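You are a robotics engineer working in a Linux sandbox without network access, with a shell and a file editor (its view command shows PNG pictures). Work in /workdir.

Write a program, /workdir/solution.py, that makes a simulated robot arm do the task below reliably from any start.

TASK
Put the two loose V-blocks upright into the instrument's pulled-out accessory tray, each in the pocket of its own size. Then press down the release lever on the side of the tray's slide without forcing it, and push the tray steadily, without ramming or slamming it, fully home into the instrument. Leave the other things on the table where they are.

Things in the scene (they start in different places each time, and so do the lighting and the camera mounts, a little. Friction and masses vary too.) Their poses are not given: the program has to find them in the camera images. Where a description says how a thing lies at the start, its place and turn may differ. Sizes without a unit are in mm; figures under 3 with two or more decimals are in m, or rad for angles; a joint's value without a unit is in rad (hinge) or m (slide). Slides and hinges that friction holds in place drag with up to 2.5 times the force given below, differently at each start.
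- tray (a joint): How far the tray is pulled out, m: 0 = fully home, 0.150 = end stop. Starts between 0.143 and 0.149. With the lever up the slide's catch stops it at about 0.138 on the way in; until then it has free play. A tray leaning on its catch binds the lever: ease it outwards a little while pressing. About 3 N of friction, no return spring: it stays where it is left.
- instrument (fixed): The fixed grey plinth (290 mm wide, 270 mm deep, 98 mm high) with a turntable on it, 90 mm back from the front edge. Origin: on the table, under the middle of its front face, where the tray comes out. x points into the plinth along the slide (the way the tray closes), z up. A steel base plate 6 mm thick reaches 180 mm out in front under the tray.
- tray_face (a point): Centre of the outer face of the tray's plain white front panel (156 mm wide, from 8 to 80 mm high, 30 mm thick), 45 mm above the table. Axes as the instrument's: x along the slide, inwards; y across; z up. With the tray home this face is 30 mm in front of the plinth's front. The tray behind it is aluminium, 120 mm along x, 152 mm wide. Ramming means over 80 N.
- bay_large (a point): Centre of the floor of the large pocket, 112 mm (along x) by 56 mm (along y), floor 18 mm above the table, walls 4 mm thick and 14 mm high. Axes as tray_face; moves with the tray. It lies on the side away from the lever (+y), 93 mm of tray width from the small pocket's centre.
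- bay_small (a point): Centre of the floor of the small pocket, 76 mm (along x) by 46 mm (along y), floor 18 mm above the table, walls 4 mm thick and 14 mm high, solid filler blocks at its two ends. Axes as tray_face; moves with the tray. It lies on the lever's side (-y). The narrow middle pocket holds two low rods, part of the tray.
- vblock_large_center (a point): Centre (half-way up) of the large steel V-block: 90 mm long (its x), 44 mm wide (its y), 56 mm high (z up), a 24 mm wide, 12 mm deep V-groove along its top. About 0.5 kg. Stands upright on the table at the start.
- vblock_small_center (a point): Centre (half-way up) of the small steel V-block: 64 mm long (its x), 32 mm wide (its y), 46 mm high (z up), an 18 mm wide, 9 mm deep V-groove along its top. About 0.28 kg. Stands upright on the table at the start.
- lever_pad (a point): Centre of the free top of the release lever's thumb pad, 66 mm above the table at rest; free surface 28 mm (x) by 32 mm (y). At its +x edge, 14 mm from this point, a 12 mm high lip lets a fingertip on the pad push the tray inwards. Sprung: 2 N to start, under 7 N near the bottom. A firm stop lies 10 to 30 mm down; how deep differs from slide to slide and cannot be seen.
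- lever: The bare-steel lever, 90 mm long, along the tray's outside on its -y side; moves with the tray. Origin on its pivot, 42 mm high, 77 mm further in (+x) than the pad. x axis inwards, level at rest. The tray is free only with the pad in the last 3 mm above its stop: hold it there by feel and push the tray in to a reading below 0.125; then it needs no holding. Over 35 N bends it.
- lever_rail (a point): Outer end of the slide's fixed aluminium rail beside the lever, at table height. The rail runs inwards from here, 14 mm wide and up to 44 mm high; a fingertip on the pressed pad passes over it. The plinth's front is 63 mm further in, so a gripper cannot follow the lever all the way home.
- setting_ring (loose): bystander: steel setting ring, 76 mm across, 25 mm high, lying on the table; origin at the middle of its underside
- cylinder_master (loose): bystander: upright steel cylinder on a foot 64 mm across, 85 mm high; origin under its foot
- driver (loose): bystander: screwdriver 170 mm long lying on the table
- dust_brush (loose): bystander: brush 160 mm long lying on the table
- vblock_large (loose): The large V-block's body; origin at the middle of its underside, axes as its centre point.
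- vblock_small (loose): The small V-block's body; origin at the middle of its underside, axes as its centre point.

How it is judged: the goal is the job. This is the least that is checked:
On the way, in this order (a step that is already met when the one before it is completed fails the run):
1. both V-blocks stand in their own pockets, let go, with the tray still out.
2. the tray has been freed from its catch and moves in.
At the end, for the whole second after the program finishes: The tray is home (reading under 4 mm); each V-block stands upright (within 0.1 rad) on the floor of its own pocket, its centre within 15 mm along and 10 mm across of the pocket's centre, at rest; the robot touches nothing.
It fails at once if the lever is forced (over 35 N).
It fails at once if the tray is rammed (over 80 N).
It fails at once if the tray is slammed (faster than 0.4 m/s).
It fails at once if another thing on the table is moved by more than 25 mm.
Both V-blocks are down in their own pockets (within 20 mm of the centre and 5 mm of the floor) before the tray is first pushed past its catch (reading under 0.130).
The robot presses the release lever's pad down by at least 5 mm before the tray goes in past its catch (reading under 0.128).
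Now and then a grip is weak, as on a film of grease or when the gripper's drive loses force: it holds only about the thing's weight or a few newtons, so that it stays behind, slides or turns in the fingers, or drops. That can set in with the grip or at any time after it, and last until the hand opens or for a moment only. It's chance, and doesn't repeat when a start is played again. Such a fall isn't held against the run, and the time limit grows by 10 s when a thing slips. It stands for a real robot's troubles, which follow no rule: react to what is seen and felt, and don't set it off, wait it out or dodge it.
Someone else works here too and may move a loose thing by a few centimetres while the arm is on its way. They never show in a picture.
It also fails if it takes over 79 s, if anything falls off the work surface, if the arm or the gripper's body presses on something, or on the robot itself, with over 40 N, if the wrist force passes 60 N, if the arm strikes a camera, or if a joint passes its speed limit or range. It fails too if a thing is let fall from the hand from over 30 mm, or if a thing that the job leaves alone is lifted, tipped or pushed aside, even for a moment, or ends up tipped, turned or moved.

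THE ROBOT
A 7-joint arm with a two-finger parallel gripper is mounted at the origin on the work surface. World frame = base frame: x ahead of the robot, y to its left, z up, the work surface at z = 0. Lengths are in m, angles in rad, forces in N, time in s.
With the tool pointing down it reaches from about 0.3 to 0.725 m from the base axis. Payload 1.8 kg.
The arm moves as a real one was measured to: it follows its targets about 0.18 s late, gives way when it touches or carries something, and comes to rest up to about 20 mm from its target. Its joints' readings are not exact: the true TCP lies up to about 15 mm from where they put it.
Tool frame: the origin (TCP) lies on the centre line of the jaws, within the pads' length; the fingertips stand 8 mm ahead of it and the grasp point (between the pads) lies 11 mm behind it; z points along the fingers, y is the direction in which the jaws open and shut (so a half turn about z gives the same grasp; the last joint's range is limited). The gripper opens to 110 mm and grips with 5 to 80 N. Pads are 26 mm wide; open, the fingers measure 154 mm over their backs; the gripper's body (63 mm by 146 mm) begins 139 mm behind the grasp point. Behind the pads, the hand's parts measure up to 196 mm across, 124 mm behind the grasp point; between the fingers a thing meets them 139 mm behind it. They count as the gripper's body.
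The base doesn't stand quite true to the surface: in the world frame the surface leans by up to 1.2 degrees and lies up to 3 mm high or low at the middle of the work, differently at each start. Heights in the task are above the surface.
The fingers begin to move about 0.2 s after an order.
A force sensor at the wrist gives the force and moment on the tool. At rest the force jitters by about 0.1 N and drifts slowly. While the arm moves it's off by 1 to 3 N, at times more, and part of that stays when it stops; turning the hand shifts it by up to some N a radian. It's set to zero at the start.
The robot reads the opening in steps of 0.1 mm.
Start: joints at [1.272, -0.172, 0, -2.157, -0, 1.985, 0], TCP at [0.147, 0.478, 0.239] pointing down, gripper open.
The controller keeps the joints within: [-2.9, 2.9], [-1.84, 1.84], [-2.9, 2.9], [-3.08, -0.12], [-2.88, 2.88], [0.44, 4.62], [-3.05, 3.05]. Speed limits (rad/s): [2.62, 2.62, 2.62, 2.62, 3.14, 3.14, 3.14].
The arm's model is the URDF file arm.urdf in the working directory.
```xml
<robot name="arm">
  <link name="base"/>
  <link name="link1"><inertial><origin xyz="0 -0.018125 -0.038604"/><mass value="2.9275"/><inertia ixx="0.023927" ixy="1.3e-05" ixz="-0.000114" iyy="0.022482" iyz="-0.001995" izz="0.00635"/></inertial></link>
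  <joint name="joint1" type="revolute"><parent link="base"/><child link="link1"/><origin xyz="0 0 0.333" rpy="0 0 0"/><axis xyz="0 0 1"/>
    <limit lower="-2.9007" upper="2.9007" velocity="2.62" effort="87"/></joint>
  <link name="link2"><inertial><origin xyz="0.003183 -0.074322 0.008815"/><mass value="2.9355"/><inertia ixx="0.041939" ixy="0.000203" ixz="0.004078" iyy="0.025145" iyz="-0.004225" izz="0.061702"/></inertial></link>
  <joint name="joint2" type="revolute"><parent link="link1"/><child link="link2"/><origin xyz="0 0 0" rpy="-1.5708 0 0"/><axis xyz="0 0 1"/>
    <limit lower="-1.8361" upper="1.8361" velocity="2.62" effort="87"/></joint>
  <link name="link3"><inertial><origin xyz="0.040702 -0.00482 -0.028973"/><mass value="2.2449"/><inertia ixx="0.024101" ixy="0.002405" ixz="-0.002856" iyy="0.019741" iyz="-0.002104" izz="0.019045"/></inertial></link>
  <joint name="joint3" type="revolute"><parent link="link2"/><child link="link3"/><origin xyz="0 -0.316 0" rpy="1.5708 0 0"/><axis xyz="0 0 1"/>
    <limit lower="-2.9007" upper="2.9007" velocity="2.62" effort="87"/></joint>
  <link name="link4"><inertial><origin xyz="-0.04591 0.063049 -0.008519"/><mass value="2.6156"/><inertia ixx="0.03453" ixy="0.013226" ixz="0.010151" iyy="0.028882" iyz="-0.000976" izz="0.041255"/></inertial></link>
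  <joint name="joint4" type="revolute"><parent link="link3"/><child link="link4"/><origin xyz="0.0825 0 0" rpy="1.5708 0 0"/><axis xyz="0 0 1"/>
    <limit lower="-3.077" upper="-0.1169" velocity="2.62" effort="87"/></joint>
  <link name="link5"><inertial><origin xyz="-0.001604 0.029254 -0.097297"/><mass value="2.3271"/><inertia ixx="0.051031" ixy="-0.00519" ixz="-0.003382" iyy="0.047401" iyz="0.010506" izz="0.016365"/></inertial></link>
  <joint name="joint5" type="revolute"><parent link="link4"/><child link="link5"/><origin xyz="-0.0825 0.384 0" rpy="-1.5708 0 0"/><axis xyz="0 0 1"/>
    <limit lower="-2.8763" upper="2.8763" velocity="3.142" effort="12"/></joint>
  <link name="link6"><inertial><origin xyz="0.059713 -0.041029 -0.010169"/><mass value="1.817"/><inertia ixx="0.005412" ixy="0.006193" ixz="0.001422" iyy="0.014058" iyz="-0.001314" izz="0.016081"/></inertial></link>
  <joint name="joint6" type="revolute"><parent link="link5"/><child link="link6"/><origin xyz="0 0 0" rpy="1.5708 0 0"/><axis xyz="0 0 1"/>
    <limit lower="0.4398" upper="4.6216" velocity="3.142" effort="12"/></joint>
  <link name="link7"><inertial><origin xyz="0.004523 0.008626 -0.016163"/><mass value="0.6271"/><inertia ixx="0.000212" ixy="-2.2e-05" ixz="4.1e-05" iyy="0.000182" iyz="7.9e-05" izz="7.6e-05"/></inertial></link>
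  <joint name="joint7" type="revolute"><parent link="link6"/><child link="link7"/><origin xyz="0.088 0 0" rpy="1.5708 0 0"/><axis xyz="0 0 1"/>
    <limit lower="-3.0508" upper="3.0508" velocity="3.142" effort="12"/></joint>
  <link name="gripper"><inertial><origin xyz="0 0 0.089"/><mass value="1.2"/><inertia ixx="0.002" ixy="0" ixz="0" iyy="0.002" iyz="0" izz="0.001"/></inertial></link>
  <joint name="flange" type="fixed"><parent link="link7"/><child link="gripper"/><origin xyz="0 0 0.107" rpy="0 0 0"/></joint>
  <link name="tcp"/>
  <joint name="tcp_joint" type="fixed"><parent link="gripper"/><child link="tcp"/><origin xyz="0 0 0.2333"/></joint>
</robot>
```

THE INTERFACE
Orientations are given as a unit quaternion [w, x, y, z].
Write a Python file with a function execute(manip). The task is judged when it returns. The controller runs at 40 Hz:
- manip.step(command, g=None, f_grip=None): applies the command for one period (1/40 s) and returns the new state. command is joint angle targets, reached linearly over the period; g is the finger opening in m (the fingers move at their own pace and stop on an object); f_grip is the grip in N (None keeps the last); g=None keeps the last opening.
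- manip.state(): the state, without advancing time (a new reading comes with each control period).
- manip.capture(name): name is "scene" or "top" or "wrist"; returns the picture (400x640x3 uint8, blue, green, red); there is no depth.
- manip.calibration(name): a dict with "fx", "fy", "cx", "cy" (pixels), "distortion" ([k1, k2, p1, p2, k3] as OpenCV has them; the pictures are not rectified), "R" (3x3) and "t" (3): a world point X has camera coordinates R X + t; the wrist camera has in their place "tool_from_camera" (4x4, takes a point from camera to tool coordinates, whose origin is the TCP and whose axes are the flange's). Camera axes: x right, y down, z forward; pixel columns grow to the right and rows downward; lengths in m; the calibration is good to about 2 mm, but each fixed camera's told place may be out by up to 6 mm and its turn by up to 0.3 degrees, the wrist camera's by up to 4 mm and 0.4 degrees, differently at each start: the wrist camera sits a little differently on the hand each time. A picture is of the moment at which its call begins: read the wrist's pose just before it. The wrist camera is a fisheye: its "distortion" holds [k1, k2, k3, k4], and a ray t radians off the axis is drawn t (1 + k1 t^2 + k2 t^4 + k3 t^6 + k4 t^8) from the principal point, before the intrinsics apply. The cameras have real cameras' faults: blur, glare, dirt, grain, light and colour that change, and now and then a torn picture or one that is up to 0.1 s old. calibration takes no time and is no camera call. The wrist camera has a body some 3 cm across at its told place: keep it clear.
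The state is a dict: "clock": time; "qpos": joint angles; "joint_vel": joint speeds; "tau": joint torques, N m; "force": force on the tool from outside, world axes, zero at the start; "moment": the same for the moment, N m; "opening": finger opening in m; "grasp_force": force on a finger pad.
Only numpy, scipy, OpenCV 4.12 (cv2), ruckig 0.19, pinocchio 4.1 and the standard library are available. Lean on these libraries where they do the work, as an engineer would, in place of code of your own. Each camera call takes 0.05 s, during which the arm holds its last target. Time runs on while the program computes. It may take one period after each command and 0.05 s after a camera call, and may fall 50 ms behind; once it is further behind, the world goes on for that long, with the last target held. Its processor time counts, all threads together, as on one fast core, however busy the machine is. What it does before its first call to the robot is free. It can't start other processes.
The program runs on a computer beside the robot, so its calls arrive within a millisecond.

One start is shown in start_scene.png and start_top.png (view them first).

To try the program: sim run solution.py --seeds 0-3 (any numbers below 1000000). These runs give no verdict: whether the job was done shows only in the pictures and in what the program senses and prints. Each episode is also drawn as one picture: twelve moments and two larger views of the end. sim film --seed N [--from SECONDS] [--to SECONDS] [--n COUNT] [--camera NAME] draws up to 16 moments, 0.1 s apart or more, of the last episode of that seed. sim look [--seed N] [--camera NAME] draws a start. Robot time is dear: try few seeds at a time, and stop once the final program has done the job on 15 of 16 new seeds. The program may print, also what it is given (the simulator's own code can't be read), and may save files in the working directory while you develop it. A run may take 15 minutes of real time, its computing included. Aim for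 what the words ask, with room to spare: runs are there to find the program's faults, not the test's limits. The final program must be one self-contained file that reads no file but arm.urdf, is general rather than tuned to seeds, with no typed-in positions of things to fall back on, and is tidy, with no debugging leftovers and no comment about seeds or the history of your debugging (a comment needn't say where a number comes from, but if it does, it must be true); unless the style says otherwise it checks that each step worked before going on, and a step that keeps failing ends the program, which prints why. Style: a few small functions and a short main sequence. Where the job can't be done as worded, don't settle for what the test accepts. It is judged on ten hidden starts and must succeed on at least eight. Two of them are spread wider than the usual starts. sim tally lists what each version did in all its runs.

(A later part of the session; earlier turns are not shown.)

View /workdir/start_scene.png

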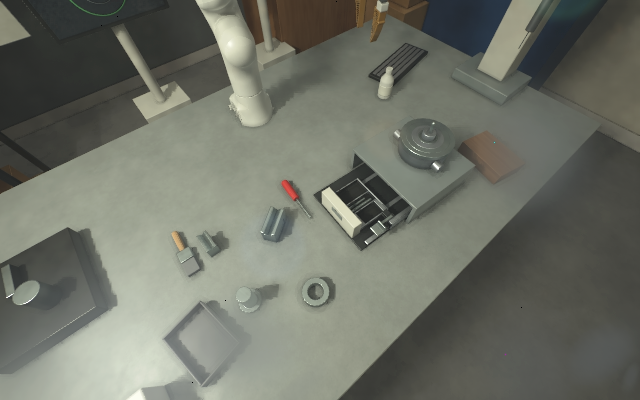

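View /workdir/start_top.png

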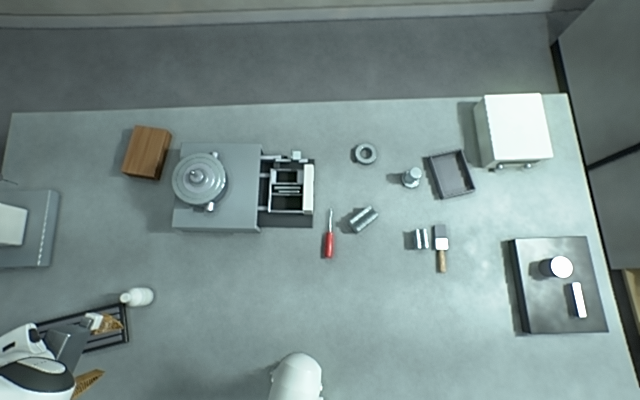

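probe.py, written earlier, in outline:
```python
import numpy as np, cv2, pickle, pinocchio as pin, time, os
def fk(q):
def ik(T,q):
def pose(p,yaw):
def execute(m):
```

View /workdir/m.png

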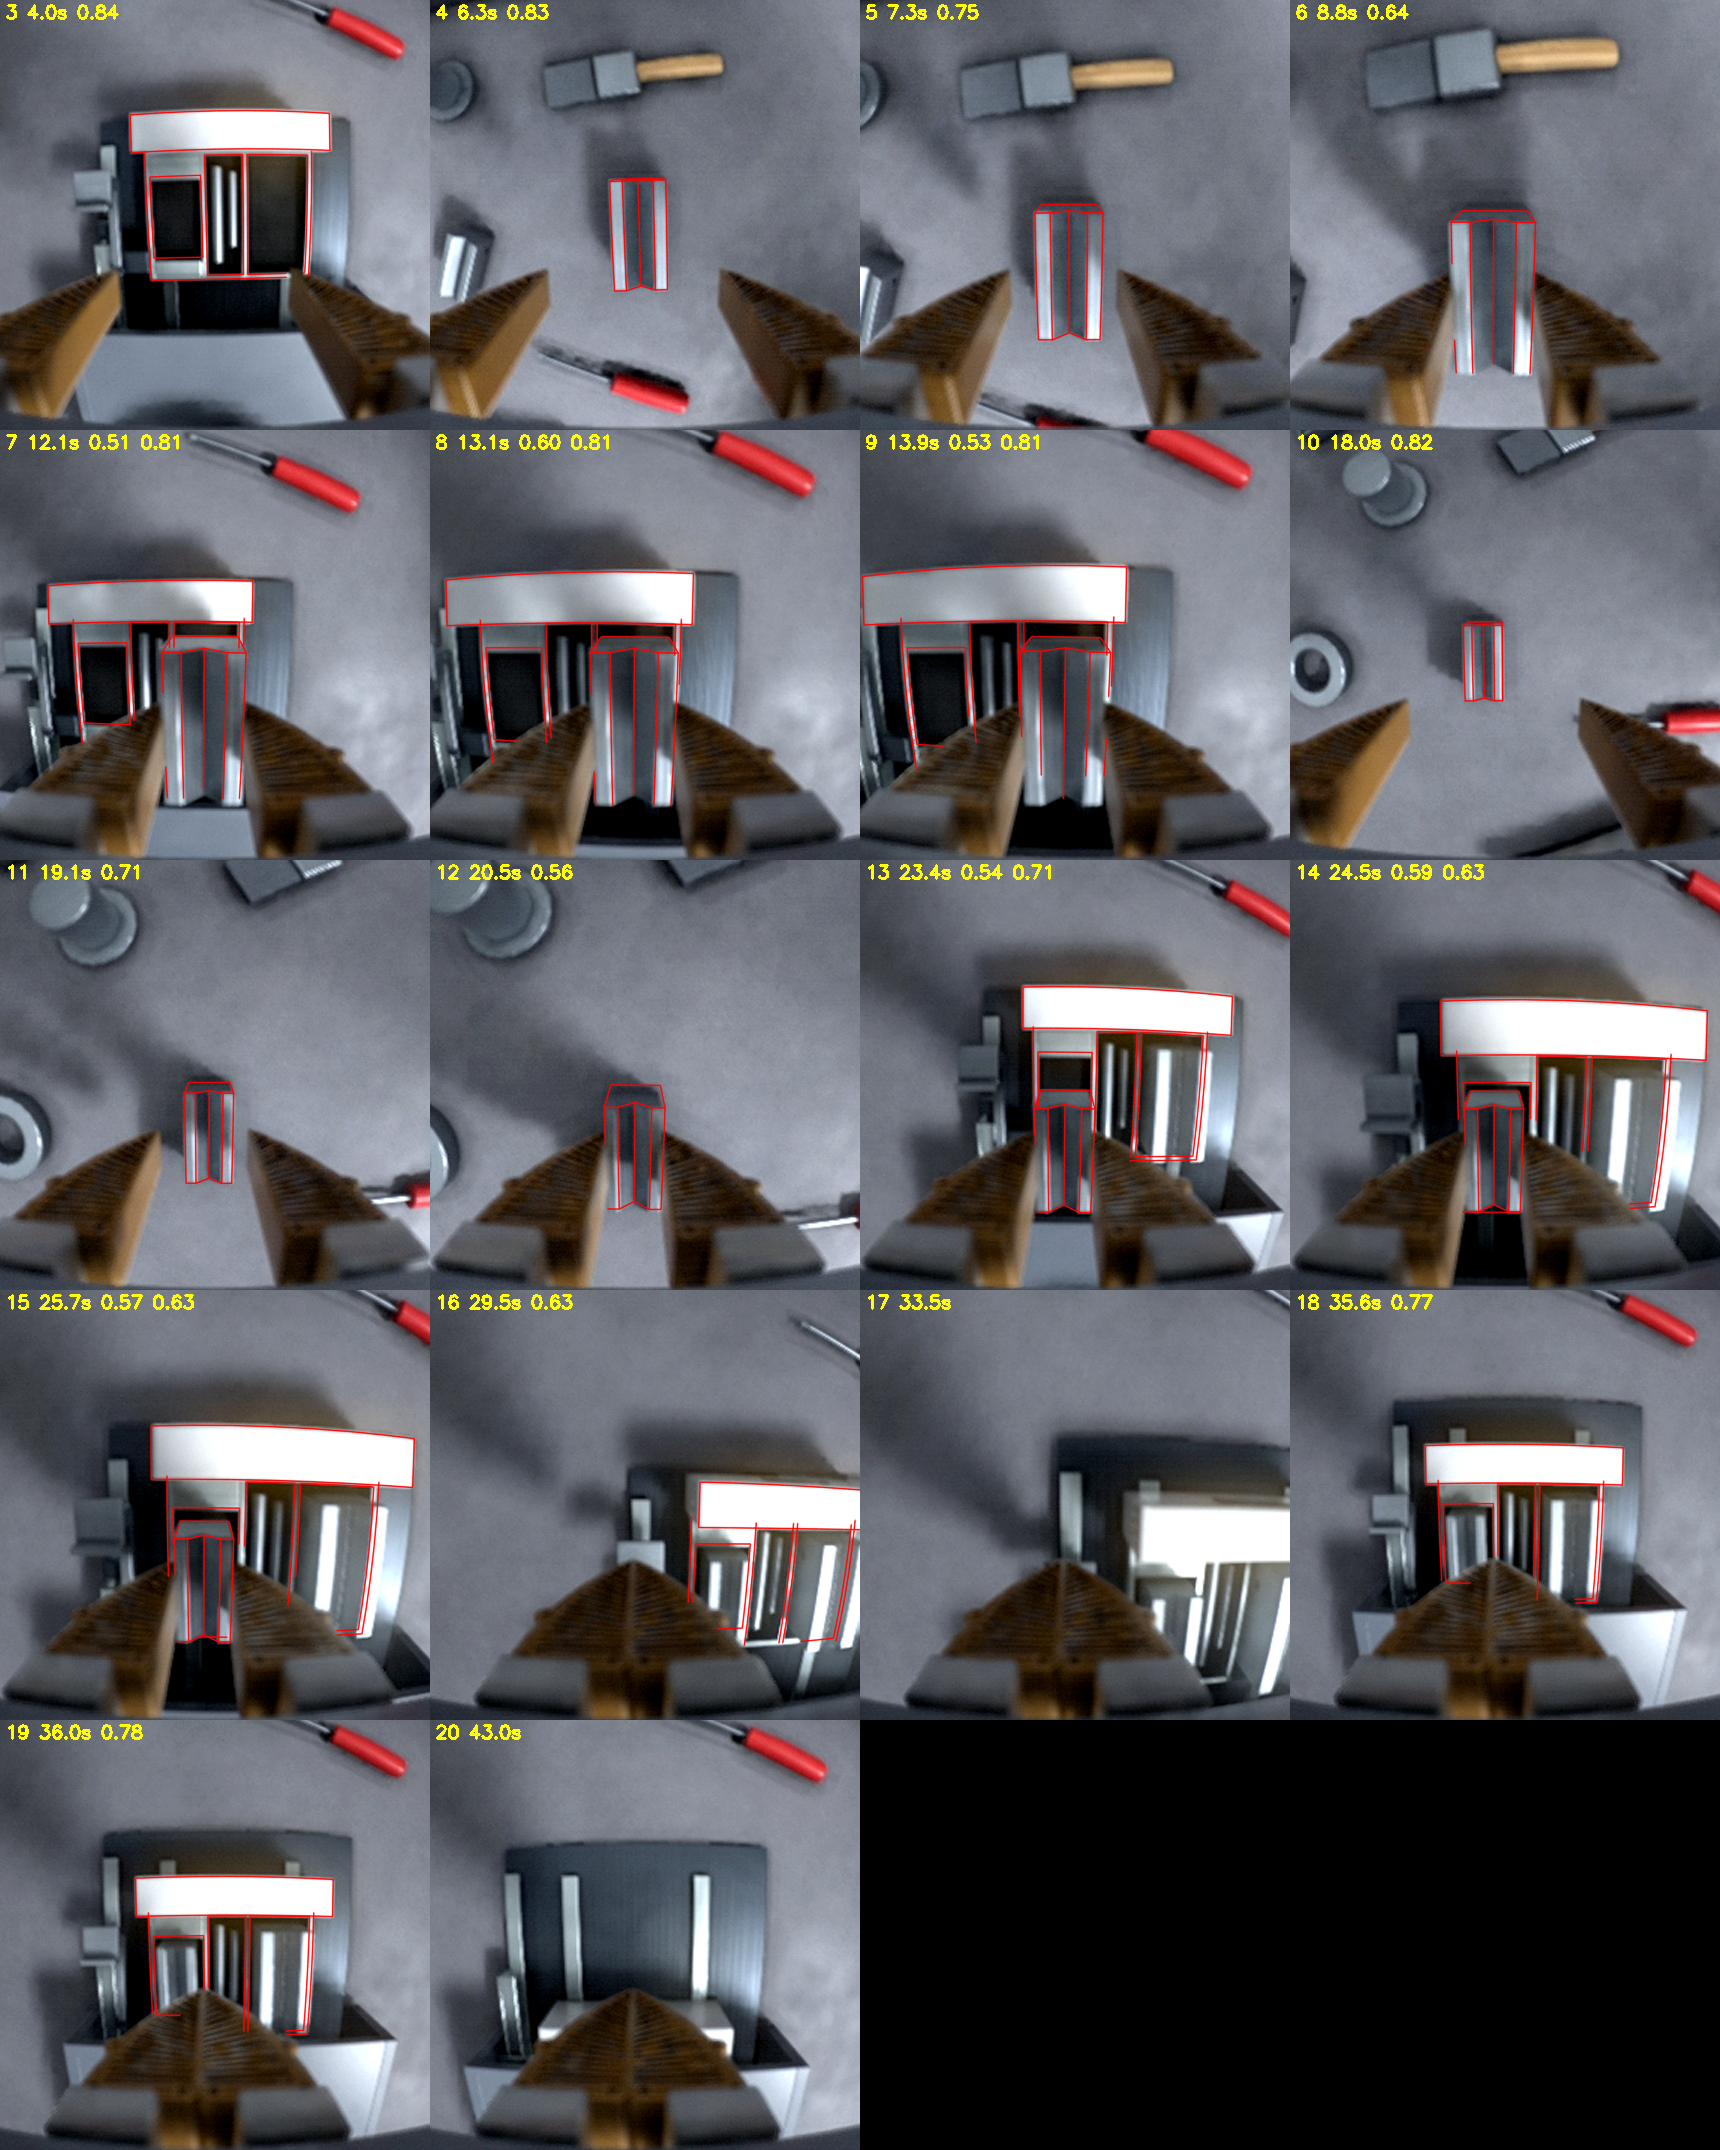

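```bash
cd /workdir; cat > lg.py <<'E'
import sys,glob,pickle,numpy as np
from probe import fk
np.set_printoptions(precision=1,suppress=True,linewidth=200,floatmode='fixed')
o=pickle.load(open(glob.glob(f'd/r{sys.argv[1]}_*')[0],'rb')); t0,t1,n=map(float,sys.argv[2:5])
for c,g,s,goal in [l for l in o['log'] if t0<=l[2]['clock']<=t1][::int(n)]:
    T=fk(s['qpos']); print(f"{s['clock']:.2f}",goal[:3]*1e3,(T[:3,3]-goal[:3])*1e3,'tilt',T[:2,2]*57.3,'F',s['force'],f"o {s['opening']*1e3:.1f} gf {s['grasp_force']:.1f}")
E
python3 lg.py 0 7.3 16 4; echo; python3 lg.py 0 30.3 34.5 4; echo;  python3 lg.py 0 38 42 5
python3 -c "
import pickle,glob,cv2,numpy as np
o=pickle.load(open(glob.glob('d/r0_*')[0],'rb'))
cv2.imwrite('m.png',np.hstack([cv2.resize(cv2.convertScaleAbs(o['shots'][i][2][165:315,270:370],alpha=2.2),None,fx=4,fy=4,interpolation=cv2.INTER_CUBIC) for i in (6,7,9,12,15)]))"
```

View /workdir/m.png

View /workdir/pics/film_6_1.png

```text
7.30 [ 408.8 -301.0   82.7] [ 0.7  0.6 -2.0] tilt [-0.1  0.1] F [-5.3  3.6 -0.2] o 68.0 gf 0.0
7.45 [ 408.9 -300.9   82.7] [ 1.8 -0.3  0.2] tilt [ 0.1 -0.1] F [-5.1  4.1  0.3] o 68.0 gf 0.0
7.55 [ 409.3 -299.7   82.7] [ 1.8 -1.8  1.1] tilt [ 0.2 -0.2] F [-5.4  4.0  0.1] o 68.0 gf 0.0
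7.65 [ 409.3 -299.6   79.2] [ 1.8 -2.0  4.8] tilt [ 0.2 -0.2] F [-5.3  4.1 -0.1] o 68.0 gf 0.0
7.75 [ 409.3 -299.6   72.2] [ 1.8 -1.9 11.0] tilt [ 0.3 -0.2] F [-5.2  3.6  1.1] o 68.0 gf 0.0
7.85 [ 409.3 -299.6   65.2] [ 1.4 -1.7 13.9] tilt [ 0.4 -0.3] F [-5.6  4.4  0.6] o 68.0 gf 0.0
7.95 [ 409.3 -299.6   58.2] [ 0.5 -1.0 13.8] tilt [ 0.3 -0.3] F [-4.9  4.3  0.6] o 68.0 gf 0.0
8.05 [ 409.3 -299.6   51.2] [ 0.3 -0.9 12.9] tilt [ 0.2 -0.2] F [-5.8  4.7 -0.3] o 68.0 gf 0.0
8.15 [ 409.3 -299.6   44.2] [ 1.1 -1.5 12.3] tilt [ 0.2 -0.2] F [-5.0  3.8  0.2] o 68.0 gf 0.0
8.25 [ 409.3 -299.6   37.2] [ 1.7 -2.0 11.9] tilt [ 0.2 -0.2] F [-5.4  4.0  0.0] o 68.0 gf 0.0
8.35 [ 409.3 -299.6   32.0] [ 1.1 -1.6  9.6] tilt [ 0.2 -0.2] F [-5.4  4.1  0.0] o 68.0 gf 0.0
8.45 [ 409.3 -299.6   32.0] [-0.8 -0.2  3.0] tilt [-0.1 -0.0] F [-4.7  4.0 -1.4] o 68.0 gf 0.0
8.55 [ 409.3 -299.6   32.0] [-1.7  0.4  1.5] tilt [-0.2  0.1] F [-5.3  4.3  0.6] o 64.9 gf 0.0
8.65 [ 409.3 -299.6   32.0] [-1.2  0.1  1.7] tilt [-0.1  0.0] F [-6.0  3.5 -0.2] o 41.9 gf 59.8
8.75 [ 409.3 -299.6   32.0] [-1.1 -0.0  1.7] tilt [-0.1  0.0] F [-5.7  4.8  1.4] o 41.9 gf 59.8
8.90 [ 409.3 -299.6   32.0] [-1.1 -0.0  1.7] tilt [-0.1  0.0] F [-5.7  4.8  1.6] o 41.9 gf 59.8
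9.00 [ 409.3 -299.6   33.9] [-1.1 -0.0 -0.2] tilt [-0.1  0.0] F [-6.0  4.9  1.7] o 41.9 gf 59.8
9.10 [ 409.3 -299.6   43.2] [-0.9 -0.2 -9.3] tilt [-0.1  0.0] F [-5.6  4.1 -3.9] o 41.9 gf 59.8
9.20 [ 409.3 -299.6   60.4] [ -1.1  -0.0 -24.8] tilt [-0.2  0.1] F [-5.3  4.2 -6.6] o 41.9 gf 59.8
9.30 [ 409.3 -299.6   80.3] [ -1.1   0.0 -36.3] tilt [-0.5  0.3] F [-5.1  4.6 -7.4] o 41.9 gf 59.8
9.40 [ 409.3 -299.6  100.3] [  0.1  -0.8 -39.2] tilt [-0.6  0.4] F [-5.5  4.3 -7.2] o 41.9 gf 59.8
9.50 [ 409.3 -299.6  119.7] [  1.8  -1.9 -35.8] tilt [-0.5  0.3] F [-5.0  3.8 -6.0] o 41.9 gf 59.8
9.60 [ 409.3 -299.6  134.0] [  1.9  -1.9 -26.5] tilt [-0.2  0.1] F [-5.2  4.3 -4.1] o 41.9 gf 59.8
9.70 [ 409.3 -299.6  139.5] [  0.5  -0.8 -12.0] tilt [ 0.1 -0.0] F [-5.0  3.9 -3.1] o 41.9 gf 59.8
9.80 [ 409.3 -299.6  140.0] [ 1.4 -1.4  0.1] tilt [ 0.7 -0.5] F [-4.9  3.4 -1.4] o 41.9 gf 59.8
9.90 [ 409.4 -298.6  140.0] [ 2.2 -3.0  3.1] tilt [ 0.9 -0.6] F [-5.0  3.6 -4.5] o 41.9 gf 59.8
10.00 [ 409.8 -291.6  140.1] [-0.2 -8.2  1.2] tilt [ 0.4 -0.3] F [-5.3  3.7 -5.1] o 41.9 gf 59.8
10.10 [ 411.0 -274.9  140.3] [ -1.8 -20.8  -1.3] tilt [ 0.1 -0.0] F [-5.3  2.5 -5.0] o 41.9 gf 59.8
10.20 [ 412.8 -249.3  140.6] [ -2.1 -35.9  -3.9] tilt [-0.2  0.2] F [-5.6  1.6 -4.5] o 41.9 gf 59.8
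10.30 [ 414.9 -219.6  140.9] [ -1.0 -45.0  -6.1] tilt [-0.5  0.4] F [-4.2  0.8 -5.2] o 41.9 gf 59.8
10.40 [ 417.0 -189.6  141.2] [  1.2 -45.5  -6.8] tilt [-0.8  0.5] F [-4.6  2.7 -5.7] o 41.9 gf 59.8
10.50 [ 419.2 -159.6  141.6] [  3.0 -41.9  -6.3] tilt [-0.8  0.5] F [-4.1  3.6 -5.6] o 41.9 gf 59.8
10.60 [ 421.3 -129.6  141.9] [  3.7 -38.4  -5.3] tilt [-0.8  0.4] F [-3.8  4.3 -5.2] o 41.9 gf 59.8
10.70 [423.4 -99.6 142.3] [  2.8 -36.5  -4.4] tilt [-0.7  0.3] F [-5.3  3.9 -4.3] o 41.9 gf 59.8
10.80 [425.5 -69.6 142.6] [  1.1 -36.2  -3.9] tilt [-0.6  0.2] F [-6.1  5.1 -5.3] o 41.9 gf 59.8
10.90 [427.6 -39.6 142.9] [ -0.4 -36.7  -3.6] tilt [-0.6  0.2] F [-5.4  4.4 -4.4] o 41.9 gf 59.8
11.00 [429.8  -9.6 143.3] [ -1.7 -37.1  -3.6] tilt [-0.5  0.1] F [-5.4  3.1 -4.7] o 41.9 gf 59.8
11.10 [431.9  20.3 143.6] [ -2.7 -37.2  -3.5] tilt [-0.5  0.1] F [-5.6  3.8 -4.6] o 41.9 gf 59.8
11.20 [433.7  47.0 143.9] [ -4.3 -34.2  -3.7] tilt [-0.5  0.0] F [-5.2  4.5 -4.8] o 41.9 gf 59.8
11.30 [435.0  65.4 144.1] [ -6.6 -24.1  -3.2] tilt [-0.4  0.0] F [-6.0  5.9 -5.4] o 41.9 gf 59.8
11.40 [435.6  73.8 144.2] [ -6.6 -10.0  -1.1] tilt [-0.1 -0.0] F [-5.5  6.3 -5.5] o 41.9 gf 59.8
11.50 [435.8  75.4 144.2] [-4.5  0.3 -0.2] tilt [ 0.1 -0.2] F [-5.5  6.5 -4.9] o 41.9 gf 59.8
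11.60 [435.8  75.4 144.2] [-2.4  2.1 -1.0] tilt [-0.0 -0.2] F [-5.3  4.5 -5.0] o 41.9 gf 59.8
11.70 [435.8  75.4 144.2] [-1.3  1.1 -2.4] tilt [-0.2 -0.2] F [-5.2  4.0 -5.5] o 41.9 gf 59.8
11.80 [435.8  75.4 144.2] [-1.1  0.4 -2.9] tilt [-0.3 -0.2] F [-5.5  4.1 -5.0] o 41.9 gf 59.8
11.90 [435.8  75.4 144.2] [-0.9 -0.0 -2.9] tilt [-0.3 -0.2] F [-5.2  4.1 -4.9] o 41.9 gf 59.8
12.00 [435.8  75.4 144.2] [-0.9 -0.1 -2.9] tilt [-0.3 -0.2] F [-5.0  4.0 -5.1] o 41.9 gf 59.8
12.15 [435.8  75.4 144.2] [-0.9 -0.3 -2.8] tilt [-0.3 -0.2] F [-5.3  4.1 -5.2] o 41.9 gf 59.8
12.25 [435.6  75.6 142.3] [-0.6 -0.6 -0.7] tilt [-0.3 -0.2] F [-5.2  4.2 -5.1] o 41.9 gf 59.8
12.35 [435.1  76.5 133.2] [ 0.2 -1.6  8.3] tilt [-0.2 -0.2] F [-5.2  4.0 -4.6] o 41.9 gf 59.8
12.45 [434.1  78.1 117.8] [ 2.7 -3.2 20.9] tilt [ 0.2 -0.1] F [-5.0  4.1 -3.0] o 41.9 gf 59.8
12.55 [433.1  79.7 101.9] [ 4.5 -4.1 27.1] tilt [ 0.6 -0.0] F [-4.5  4.0 -2.7] o 41.9 gf 59.8
12.65 [432.5  80.8  91.5] [ 3.8 -3.7 21.7] tilt [0.6 0.0] F [-4.9  4.0 -4.2] o 41.9 gf 59.8
12.75 [432.3  81.1  88.8] [ 0.6 -2.6  8.0] tilt [ 0.1 -0.1] F [-5.0  3.7 -6.4] o 41.9 gf 59.8
12.85 [432.3  81.1  88.7] [-4.6 -2.3 -1.6] tilt [-1.1 -0.3] F [-5.3  4.6 -7.1] o 41.9 gf 59.8
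12.95 [432.3  81.1  88.7] [-4.0 -2.2 -3.2] tilt [-1.0 -0.3] F [-5.4  4.2 -5.0] o 41.9 gf 59.8
13.05 [432.3  81.1  88.7] [ 0.0 -1.4 -1.8] tilt [-0.3 -0.1] F [-5.1  4.4 -4.8] o 41.9 gf 59.8
13.20 [432.3  81.1  88.7] [ 2.0 -1.1 -0.2] tilt [ 0.1 -0.1] F [-5.3  4.1 -4.9] o 41.9 gf 59.8
13.30 [432.3  81.4  86.7] [ 2.4 -1.3  2.4] tilt [ 0.2 -0.0] F [-5.4  4.3 -4.9] o 41.9 gf 59.8
13.40 [432.5  82.5  80.3] [ 2.3 -2.2  8.7] tilt [ 0.2 -0.0] F [-5.2  3.9 -4.4] o 41.9 gf 59.8
13.50 [432.6  83.5  74.1] [ 2.5 -2.3 12.2] tilt [0.4 0.0] F [-5.3  4.1 -4.1] o 41.9 gf 59.8
13.60 [432.6  83.8  72.4] [ 1.7 -1.3  8.1] tilt [0.5 0.0] F [-5.0  4.0 -5.4] o 41.9 gf 59.8
13.70 [432.6  83.8  72.4] [-1.2 -1.3  2.9] tilt [-0.2 -0.1] F [-5.6  4.2 -6.2] o 41.9 gf 59.8
13.80 [432.6  83.8  72.4] [-1.7 -1.4  0.3] tilt [-0.3 -0.1] F [-5.2  3.7 -5.6] o 41.9 gf 59.8
13.90 [432.6  83.8  72.4] [ 0.1 -1.0 -0.2] tilt [-0.1 -0.1] F [-5.0  4.2 -5.4] o 41.9 gf 59.8
14.05 [432.6  83.8  69.8] [ 0.8 -0.9  2.6] tilt [ 0.1 -0.0] F [-5.5  4.2 -5.1] o 41.9 gf 59.8
14.15 [432.6  83.8  66.3] [ 1.4 -0.8  5.7] tilt [ 0.2 -0.0] F [-5.0  4.2 -4.5] o 41.9 gf 59.8
14.25 [432.6  83.8  62.8] [ 1.9 -0.6  7.2] tilt [0.3 0.0] F [-5.1  4.0 -4.3] o 41.9 gf 59.8
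14.35 [432.6  83.8  59.3] [ 1.5 -0.6  7.2] tilt [0.2 0.0] F [-5.3  4.1 -4.7] o 41.9 gf 59.8
14.45 [432.6  83.8  55.8] [ 1.0 -0.6  6.4] tilt [ 0.2 -0.0] F [-5.7  4.5 -5.1] o 41.9 gf 59.8
14.55 [432.6  83.8  52.3] [ 0.9 -0.6  5.7] tilt [ 0.1 -0.0] F [-5.4  4.3 -5.2] o 41.9 gf 59.8
14.65 [432.6  83.8  48.8] [ 1.1 -0.5  5.5] tilt [ 0.1 -0.0] F [-5.1  4.0 -5.0] o 41.9 gf 59.8
14.75 [432.6  83.8  45.3] [ 1.3 -0.5  5.6] tilt [ 0.1 -0.0] F [-4.9  4.1 -5.2] o 41.9 gf 59.8
14.85 [432.7  83.8  44.8] [ 1.4 -0.4  5.5] tilt [ 0.1 -0.0] F [-7.0  3.6  1.8] o 41.9 gf 59.9
14.95 [433.4  83.5  48.0] [ 0.7 -0.2  2.4] tilt [0.2 0.0] F [-6.6  3.6  1.0] o 41.9 gf 59.9
15.05 [433.8  83.3  50.2] [0.3 0.0 0.2] tilt [0.2 0.0] F [-6.7  3.7  1.1] o 41.9 gf 59.9
15.15 [433.9  83.3  50.3] [0.2 0.0 0.1] tilt [ 0.1 -0.0] F [-6.5  3.6  1.3] o 41.9 gf 59.9
15.25 [433.9  83.3  50.3] [0.2 0.0 0.1] tilt [ 0.1 -0.0] F [-6.5  3.7  1.4] o 41.9 gf 59.9
15.35 [433.9  83.3  50.3] [0.4 0.0 0.2] tilt [0.2 0.0] F [-4.7  4.2  0.1] o 50.6 gf 0.0
15.45 [433.9  83.3  50.3] [0.8 0.1 0.5] tilt [0.2 0.0] F [-5.0  4.1  0.2] o 58.8 gf 0.0
15.55 [433.9  83.3  50.3] [0.8 0.1 0.5] tilt [0.2 0.0] F [-5.1  4.1  0.2] o 59.9 gf 0.0
15.65 [433.9  83.3  50.4] [0.8 0.1 0.4] tilt [0.2 0.0] F [-5.1  4.1 -0.0] o 60.0 gf 0.0
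15.75 [433.9  83.3  53.6] [ 0.7  0.1 -2.9] tilt [0.2 0.0] F [-5.2  4.2  0.0] o 60.0 gf 0.0
15.85 [433.9  83.3  65.3] [  0.2  -0.0 -13.9] tilt [-0.0 -0.0] F [-5.4  4.1 -0.6] o 60.0 gf 0.0
15.95 [433.9  83.3  85.1] [ -0.4  -0.1 -28.7] tilt [-0.4 -0.1] F [-5.1  3.8 -1.5] o 60.0 gf 0.0

30.30 [600.4  71.4  84.5] [-1.1  1.1 -0.8] tilt [-0.3 -0.1] F [-5.0  4.3  0.4] o 0.5 gf 0.0
30.40 [600.5  71.2  83.4] [-0.3  1.4  0.5] tilt [-0.1 -0.0] F [-4.9  4.4  0.0] o 0.5 gf 0.0
30.50 [600.6  70.7  81.2] [-0.0  1.8  2.7] tilt [-0.0 -0.0] F [-5.0  4.4  0.2] o 0.5 gf 0.0
30.60 [600.7  70.3  79.0] [0.1 1.8 4.4] tilt [ 0.0 -0.0] F [-4.8  4.4  0.3] o 0.5 gf 0.0
30.70 [600.8  69.9  76.8] [-0.4  1.4  5.5] tilt [ 0.1 -0.0] F [-5.2  4.3  0.2] o 0.5 gf 0.0
30.80 [600.9  69.4  74.6] [-0.4  1.2  6.1] tilt [ 0.1 -0.0] F [-5.3  3.9  0.5] o 0.5 gf 0.0
30.90 [600.9  69.0  72.4] [0.2 1.2 6.0] tilt [ 0.1 -0.0] F [-5.1  4.0  0.5] o 0.5 gf 0.0
31.00 [601.0  68.6  70.2] [0.6 1.4 5.5] tilt [ 0.1 -0.0] F [-5.4  3.3  1.8] o 0.5 gf 0.8
31.10 [601.1  68.2  68.0] [0.5 1.1 5.9] tilt [ 0.1 -0.0] F [-5.2  4.2  1.8] o 0.5 gf 0.9
31.20 [601.2  67.7  65.8] [0.5 1.3 6.4] tilt [ 0.1 -0.0] F [-5.3  3.9  2.6] o 0.5 gf 1.1
31.30 [601.3  67.3  63.6] [0.4 1.2 6.7] tilt [0.2 0.0] F [-5.4  4.1  2.8] o 0.5 gf 1.2
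31.40 [601.4  66.9  61.3] [0.4 1.2 6.7] tilt [0.2 0.0] F [-5.6  3.8  3.3] o 0.5 gf 1.4
31.50 [601.5  66.4  59.1] [0.4 1.2 6.3] tilt [ 0.1 -0.0] F [-5.8  4.0  3.6] o 0.5 gf 1.5
31.60 [601.6  66.0  56.9] [0.4 1.2 5.8] tilt [ 0.1 -0.0] F [-5.7  4.0  3.4] o 0.5 gf 1.7
31.70 [601.7  65.6  54.7] [0.4 1.3 5.8] tilt [ 0.1 -0.0] F [-7.0  4.4  8.3] o 0.5 gf 4.4
31.80 [601.8  65.1  52.5] [0.3 1.7 7.9] tilt [ 0.1 -0.0] F [-7.2  4.5  8.7] o 0.5 gf 4.2
31.90 [601.9  64.7  50.3] [0.2 2.0 9.9] tilt [0.1 0.0] F [-7.5  5.0 10.0] o 0.5 gf 4.7
32.00 [601.8  65.1  48.5] [ 0.4  1.5 11.3] tilt [0.2 0.0] F [-8.2  5.5 12.8] o 0.5 gf 6.0
32.10 [601.1  68.1  48.0] [ 1.1 -1.6 11.5] tilt [0.2 0.0] F [-8.6  5.4 14.4] o 0.5 gf 6.9
32.20 [600.5  71.0  47.8] [ 1.7 -4.4 11.5] tilt [0.3 0.0] F [-8.8  4.5 15.9] o 0.5 gf 7.6
32.30 [599.9  73.9  47.9] [ 2.3 -7.1 11.3] tilt [0.3 0.0] F [-8.9  2.8 17.6] o 0.5 gf 8.5
32.40 [599.3  76.9  48.4] [ 2.9 -9.8 10.7] tilt [ 0.3 -0.1] F [-9.0  1.0 19.1] o 0.5 gf 9.5
32.50 [598.6  79.8  49.1] [  3.5 -12.4   9.9] tilt [ 0.3 -0.2] F [-9.0 -1.1 20.3] o 0.5 gf 10.3
32.60 [598.0  82.7  50.0] [  4.1 -14.9   8.9] tilt [ 0.4 -0.2] F [-8.6 -3.6 20.5] o 0.5 gf 10.6
32.70 [597.4  85.7  51.0] [  4.7 -17.5   7.8] tilt [ 0.4 -0.3] F [-8.7 -6.3 22.0] o 0.5 gf 11.6
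32.80 [596.8  88.6  52.3] [  5.3 -20.0   6.5] tilt [ 0.4 -0.4] F [-8.3 -8.8 22.6] o 0.5 gf 12.1
32.90 [596.2  91.5  53.6] [  5.8 -22.0   5.2] tilt [ 0.4 -0.4] F [ -8.1 -10.3  22.8] o 0.5 gf 12.3
33.00 [595.5  94.5  55.1] [  6.0 -22.0   3.7] tilt [ 0.4 -0.4] F [ -9.0 -10.7  23.8] o 0.5 gf 12.7
33.10 [594.9  97.4  56.7] [  5.9 -20.1   2.0] tilt [ 0.4 -0.4] F [ -9.5 -11.0  24.2] o 0.5 gf 13.2
33.20 [594.3 100.3  58.3] [  5.5 -17.3   0.4] tilt [ 0.4 -0.4] F [ -9.0 -10.4  23.9] o 0.5 gf 12.9
33.30 [593.7 103.3  59.9] [  5.1 -14.5  -1.0] tilt [ 0.4 -0.4] F [-8.1 -9.7 22.8] o 0.5 gf 12.2
33.40 [593.0 106.2  61.1] [  4.5 -11.7  -1.9] tilt [ 0.4 -0.3] F [-7.1 -8.4 19.4] o 0.5 gf 10.9
33.50 [592.4 109.1  61.7] [ 4.1 -9.0 -2.5] tilt [ 0.3 -0.2] F [-6.5 -7.5 18.8] o 0.5 gf 10.2
33.65 [592.1 110.6  62.1] [ 3.1 -3.3 -2.6] tilt [ 0.3 -0.1] F [-5.2 -5.9 16.7] o 0.5 gf 9.0
33.75 [592.3 110.3  65.4] [ 2.5 -0.5 -5.4] tilt [ 0.3 -0.0] F [-5.2 -2.7 12.7] o 0.5 gf 7.1
33.85 [592.8 109.2  76.1] [  1.7   0.5 -14.9] tilt [ 0.3 -0.0] F [-3.7  0.8  5.5] o 0.5 gf 3.1
33.95 [593.5 107.7  90.8] [  0.7   2.1 -26.9] tilt [ 0.1 -0.1] F [-3.7  2.4  1.9] o 0.5 gf 1.8
34.05 [594.3 106.2 105.8] [ -0.9   4.2 -34.1] tilt [-0.3 -0.1] F [-5.2  3.9 -0.5] o 0.5 gf 0.0
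34.15 [595.0 104.6 120.8] [ -3.7   6.4 -37.7] tilt [-0.8 -0.2] F [-5.3  4.2 -0.8] o 0.5 gf 0.0
34.25 [595.7 103.3 133.6] [ -4.5   7.6 -35.6] tilt [-0.9 -0.2] F [-5.5  4.0  0.3] o 0.5 gf 0.0
34.35 [596.0 102.7 139.4] [ -4.1   7.4 -25.5] tilt [-0.9 -0.2] F [-4.9  3.7  0.4] o 0.5 gf 0.0
34.45 [596.0 102.7 140.0] [ -3.2   6.3 -13.7] tilt [-0.6 -0.1] F [-4.5  4.3  1.6] o 0.5 gf 0.0

38.00 [497.6  10.6  64.9] [-5.6  1.2 -0.9] tilt [-1.1  0.0] F [-5.2  4.4 -1.9] o 0.5 gf 0.0
38.12 [497.6  10.6  64.9] [-3.4  1.2 -4.0] tilt [-0.8  0.0] F [-5.6  4.2  0.5] o 0.5 gf 0.0
38.25 [497.6  10.6  64.9] [ 1.4  1.3 -2.7] tilt [0.0 0.0] F [-4.5  4.2  0.2] o 0.5 gf 0.0
38.38 [496.7  15.1  65.0] [ 2.8 -3.1 -2.0] tilt [0.1 0.0] F [-5.0  4.1  0.3] o 0.5 gf 0.0
38.50 [495.2  22.4  65.1] [ 4.2 -8.2 -1.4] tilt [0.2 0.0] F [-4.7  3.6  0.1] o 0.5 gf 0.0
38.62 [493.6  29.7  65.2] [ 4.3 -8.7 -1.1] tilt [0.2 0.1] F [-4.6  3.9  0.0] o 0.5 gf 0.0
38.75 [492.1  37.1  65.3] [ 3.7 -7.9 -1.1] tilt [ 0.2 -0.0] F [-2.6 -1.5 -2.5] o 0.5 gf 4.7
38.88 [490.6  44.4  65.3] [  4.9 -13.5  -0.9] tilt [ 0.2 -0.2] F [-2.8 -2.3 -1.3] o 0.5 gf 3.1
39.00 [489.0  51.7  65.4] [  5.8 -17.7  -1.0] tilt [ 0.2 -0.2] F [-2.3 -3.1 -2.0] o 0.5 gf 3.6
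39.12 [487.5  59.1  65.5] [  6.0 -17.1  -1.1] tilt [ 0.2 -0.2] F [-1.6 -3.0 -2.7] o 0.5 gf 3.7
39.25 [485.9  66.4  65.6] [  5.7 -14.1  -1.1] tilt [ 0.1 -0.2] F [-1.7 -2.1 -2.3] o 0.5 gf 3.5
39.38 [484.4  73.8  65.7] [  5.1 -11.6  -0.8] tilt [ 0.2 -0.2] F [-1.7 -1.6 -2.2] o 0.5 gf 3.4
39.50 [482.8  81.1  65.8] [  4.7 -10.9  -0.3] tilt [ 0.2 -0.2] F [-1.7 -1.8 -1.9] o 0.5 gf 3.4
39.62 [481.3  88.4  65.9] [  4.4 -11.4   0.1] tilt [ 0.2 -0.1] F [-1.2 -2.3 -1.6] o 0.5 gf 3.4
39.75 [479.8  95.8  65.9] [  4.4 -11.9   0.3] tilt [ 0.2 -0.1] F [-1.2 -2.0 -1.3] o 0.5 gf 3.4
39.88 [478.2 103.1  66.0] [  4.6 -12.0   0.2] tilt [ 0.2 -0.1] F [-1.4 -2.6 -0.9] o 0.5 gf 3.5
40.00 [476.7 110.5  66.1] [  4.7 -11.7   0.2] tilt [ 0.2 -0.1] F [-1.2 -2.4 -1.3] o 0.5 gf 3.5
40.12 [475.1 117.8  66.2] [  4.7 -11.3   0.2] tilt [ 0.3 -0.1] F [-1.1 -2.0 -0.7] o 0.5 gf 3.5
40.25 [473.6 125.1  66.3] [  4.5 -10.9   0.3] tilt [ 0.3 -0.1] F [-0.6 -1.5 -0.0] o 0.5 gf 3.4
40.38 [472.2 131.7  66.4] [  4.1 -10.2   0.2] tilt [ 0.3 -0.1] F [-0.7 -2.1  0.3] o 0.5 gf 3.4
40.50 [471.4 135.4  66.4] [ 3.1 -7.1  0.2] tilt [ 0.3 -0.1] F [-1.1 -1.6  0.1] o 0.5 gf 3.3
40.62 [470.7 139.1  66.5] [ 3.0 -7.8  0.1] tilt [ 0.3 -0.1] F [-1.0 -2.7  0.9] o 0.5 gf 3.2
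40.75 [469.9 142.8  66.5] [  3.7 -11.3   0.1] tilt [ 0.3 -0.1] F [-0.0 -7.2  1.2] o 0.5 gf 6.0
40.88 [469.1 146.4  66.5] [  4.4 -14.8   0.1] tilt [ 0.3 -0.1] F [  1.0 -10.7   0.7] o 0.5 gf 7.9
41.00 [468.4 150.1  66.6] [  5.1 -18.3   0.0] tilt [ 0.3 -0.1] F [  2.4 -14.6   0.0] o 0.5 gf 9.9
41.12 [467.9 152.2  66.6] [  5.4 -20.1   0.1] tilt [ 0.2 -0.1] F [  3.8 -18.8  -0.8] o 0.5 gf 12.1
41.25 [469.1 147.1  66.6] [  4.3 -15.4   0.1] tilt [ 0.2 -0.1] F [  1.6 -12.8  -1.0] o 0.5 gf 9.1
41.38 [471.9 135.2  66.5] [ 1.6 -3.9  0.2] tilt [ 0.2 -0.1] F [-0.6 -5.0 -1.0] o 0.5 gf 4.9
41.50 [474.8 122.7  66.4] [-1.2  8.2  0.2] tilt [ 0.2 -0.1] F [-2.4  0.6 -0.4] o 0.5 gf 2.0
41.62 [477.7 110.4  66.4] [-5.6 19.4 -0.1] tilt [-0.1 -0.1] F [-5.4  5.1 -0.2] o 0.5 gf 0.0
41.75 [479.4 103.1  66.3] [-5.7 18.5 -0.2] tilt [-0.2 -0.0] F [-5.3  4.8  0.3] o 0.5 gf 0.0
41.88 [479.6 102.6  66.3] [-3.0  7.5 -0.2] tilt [-0.2 -0.0] F [-4.6  2.9  0.4] o 0.5 gf 0.0
42.00 [479.6 102.6  69.7] [-2.0  2.9 -3.6] tilt [-0.2 -0.0] F [-5.0  3.7  0.2] o 0.5 gf 0.0
```

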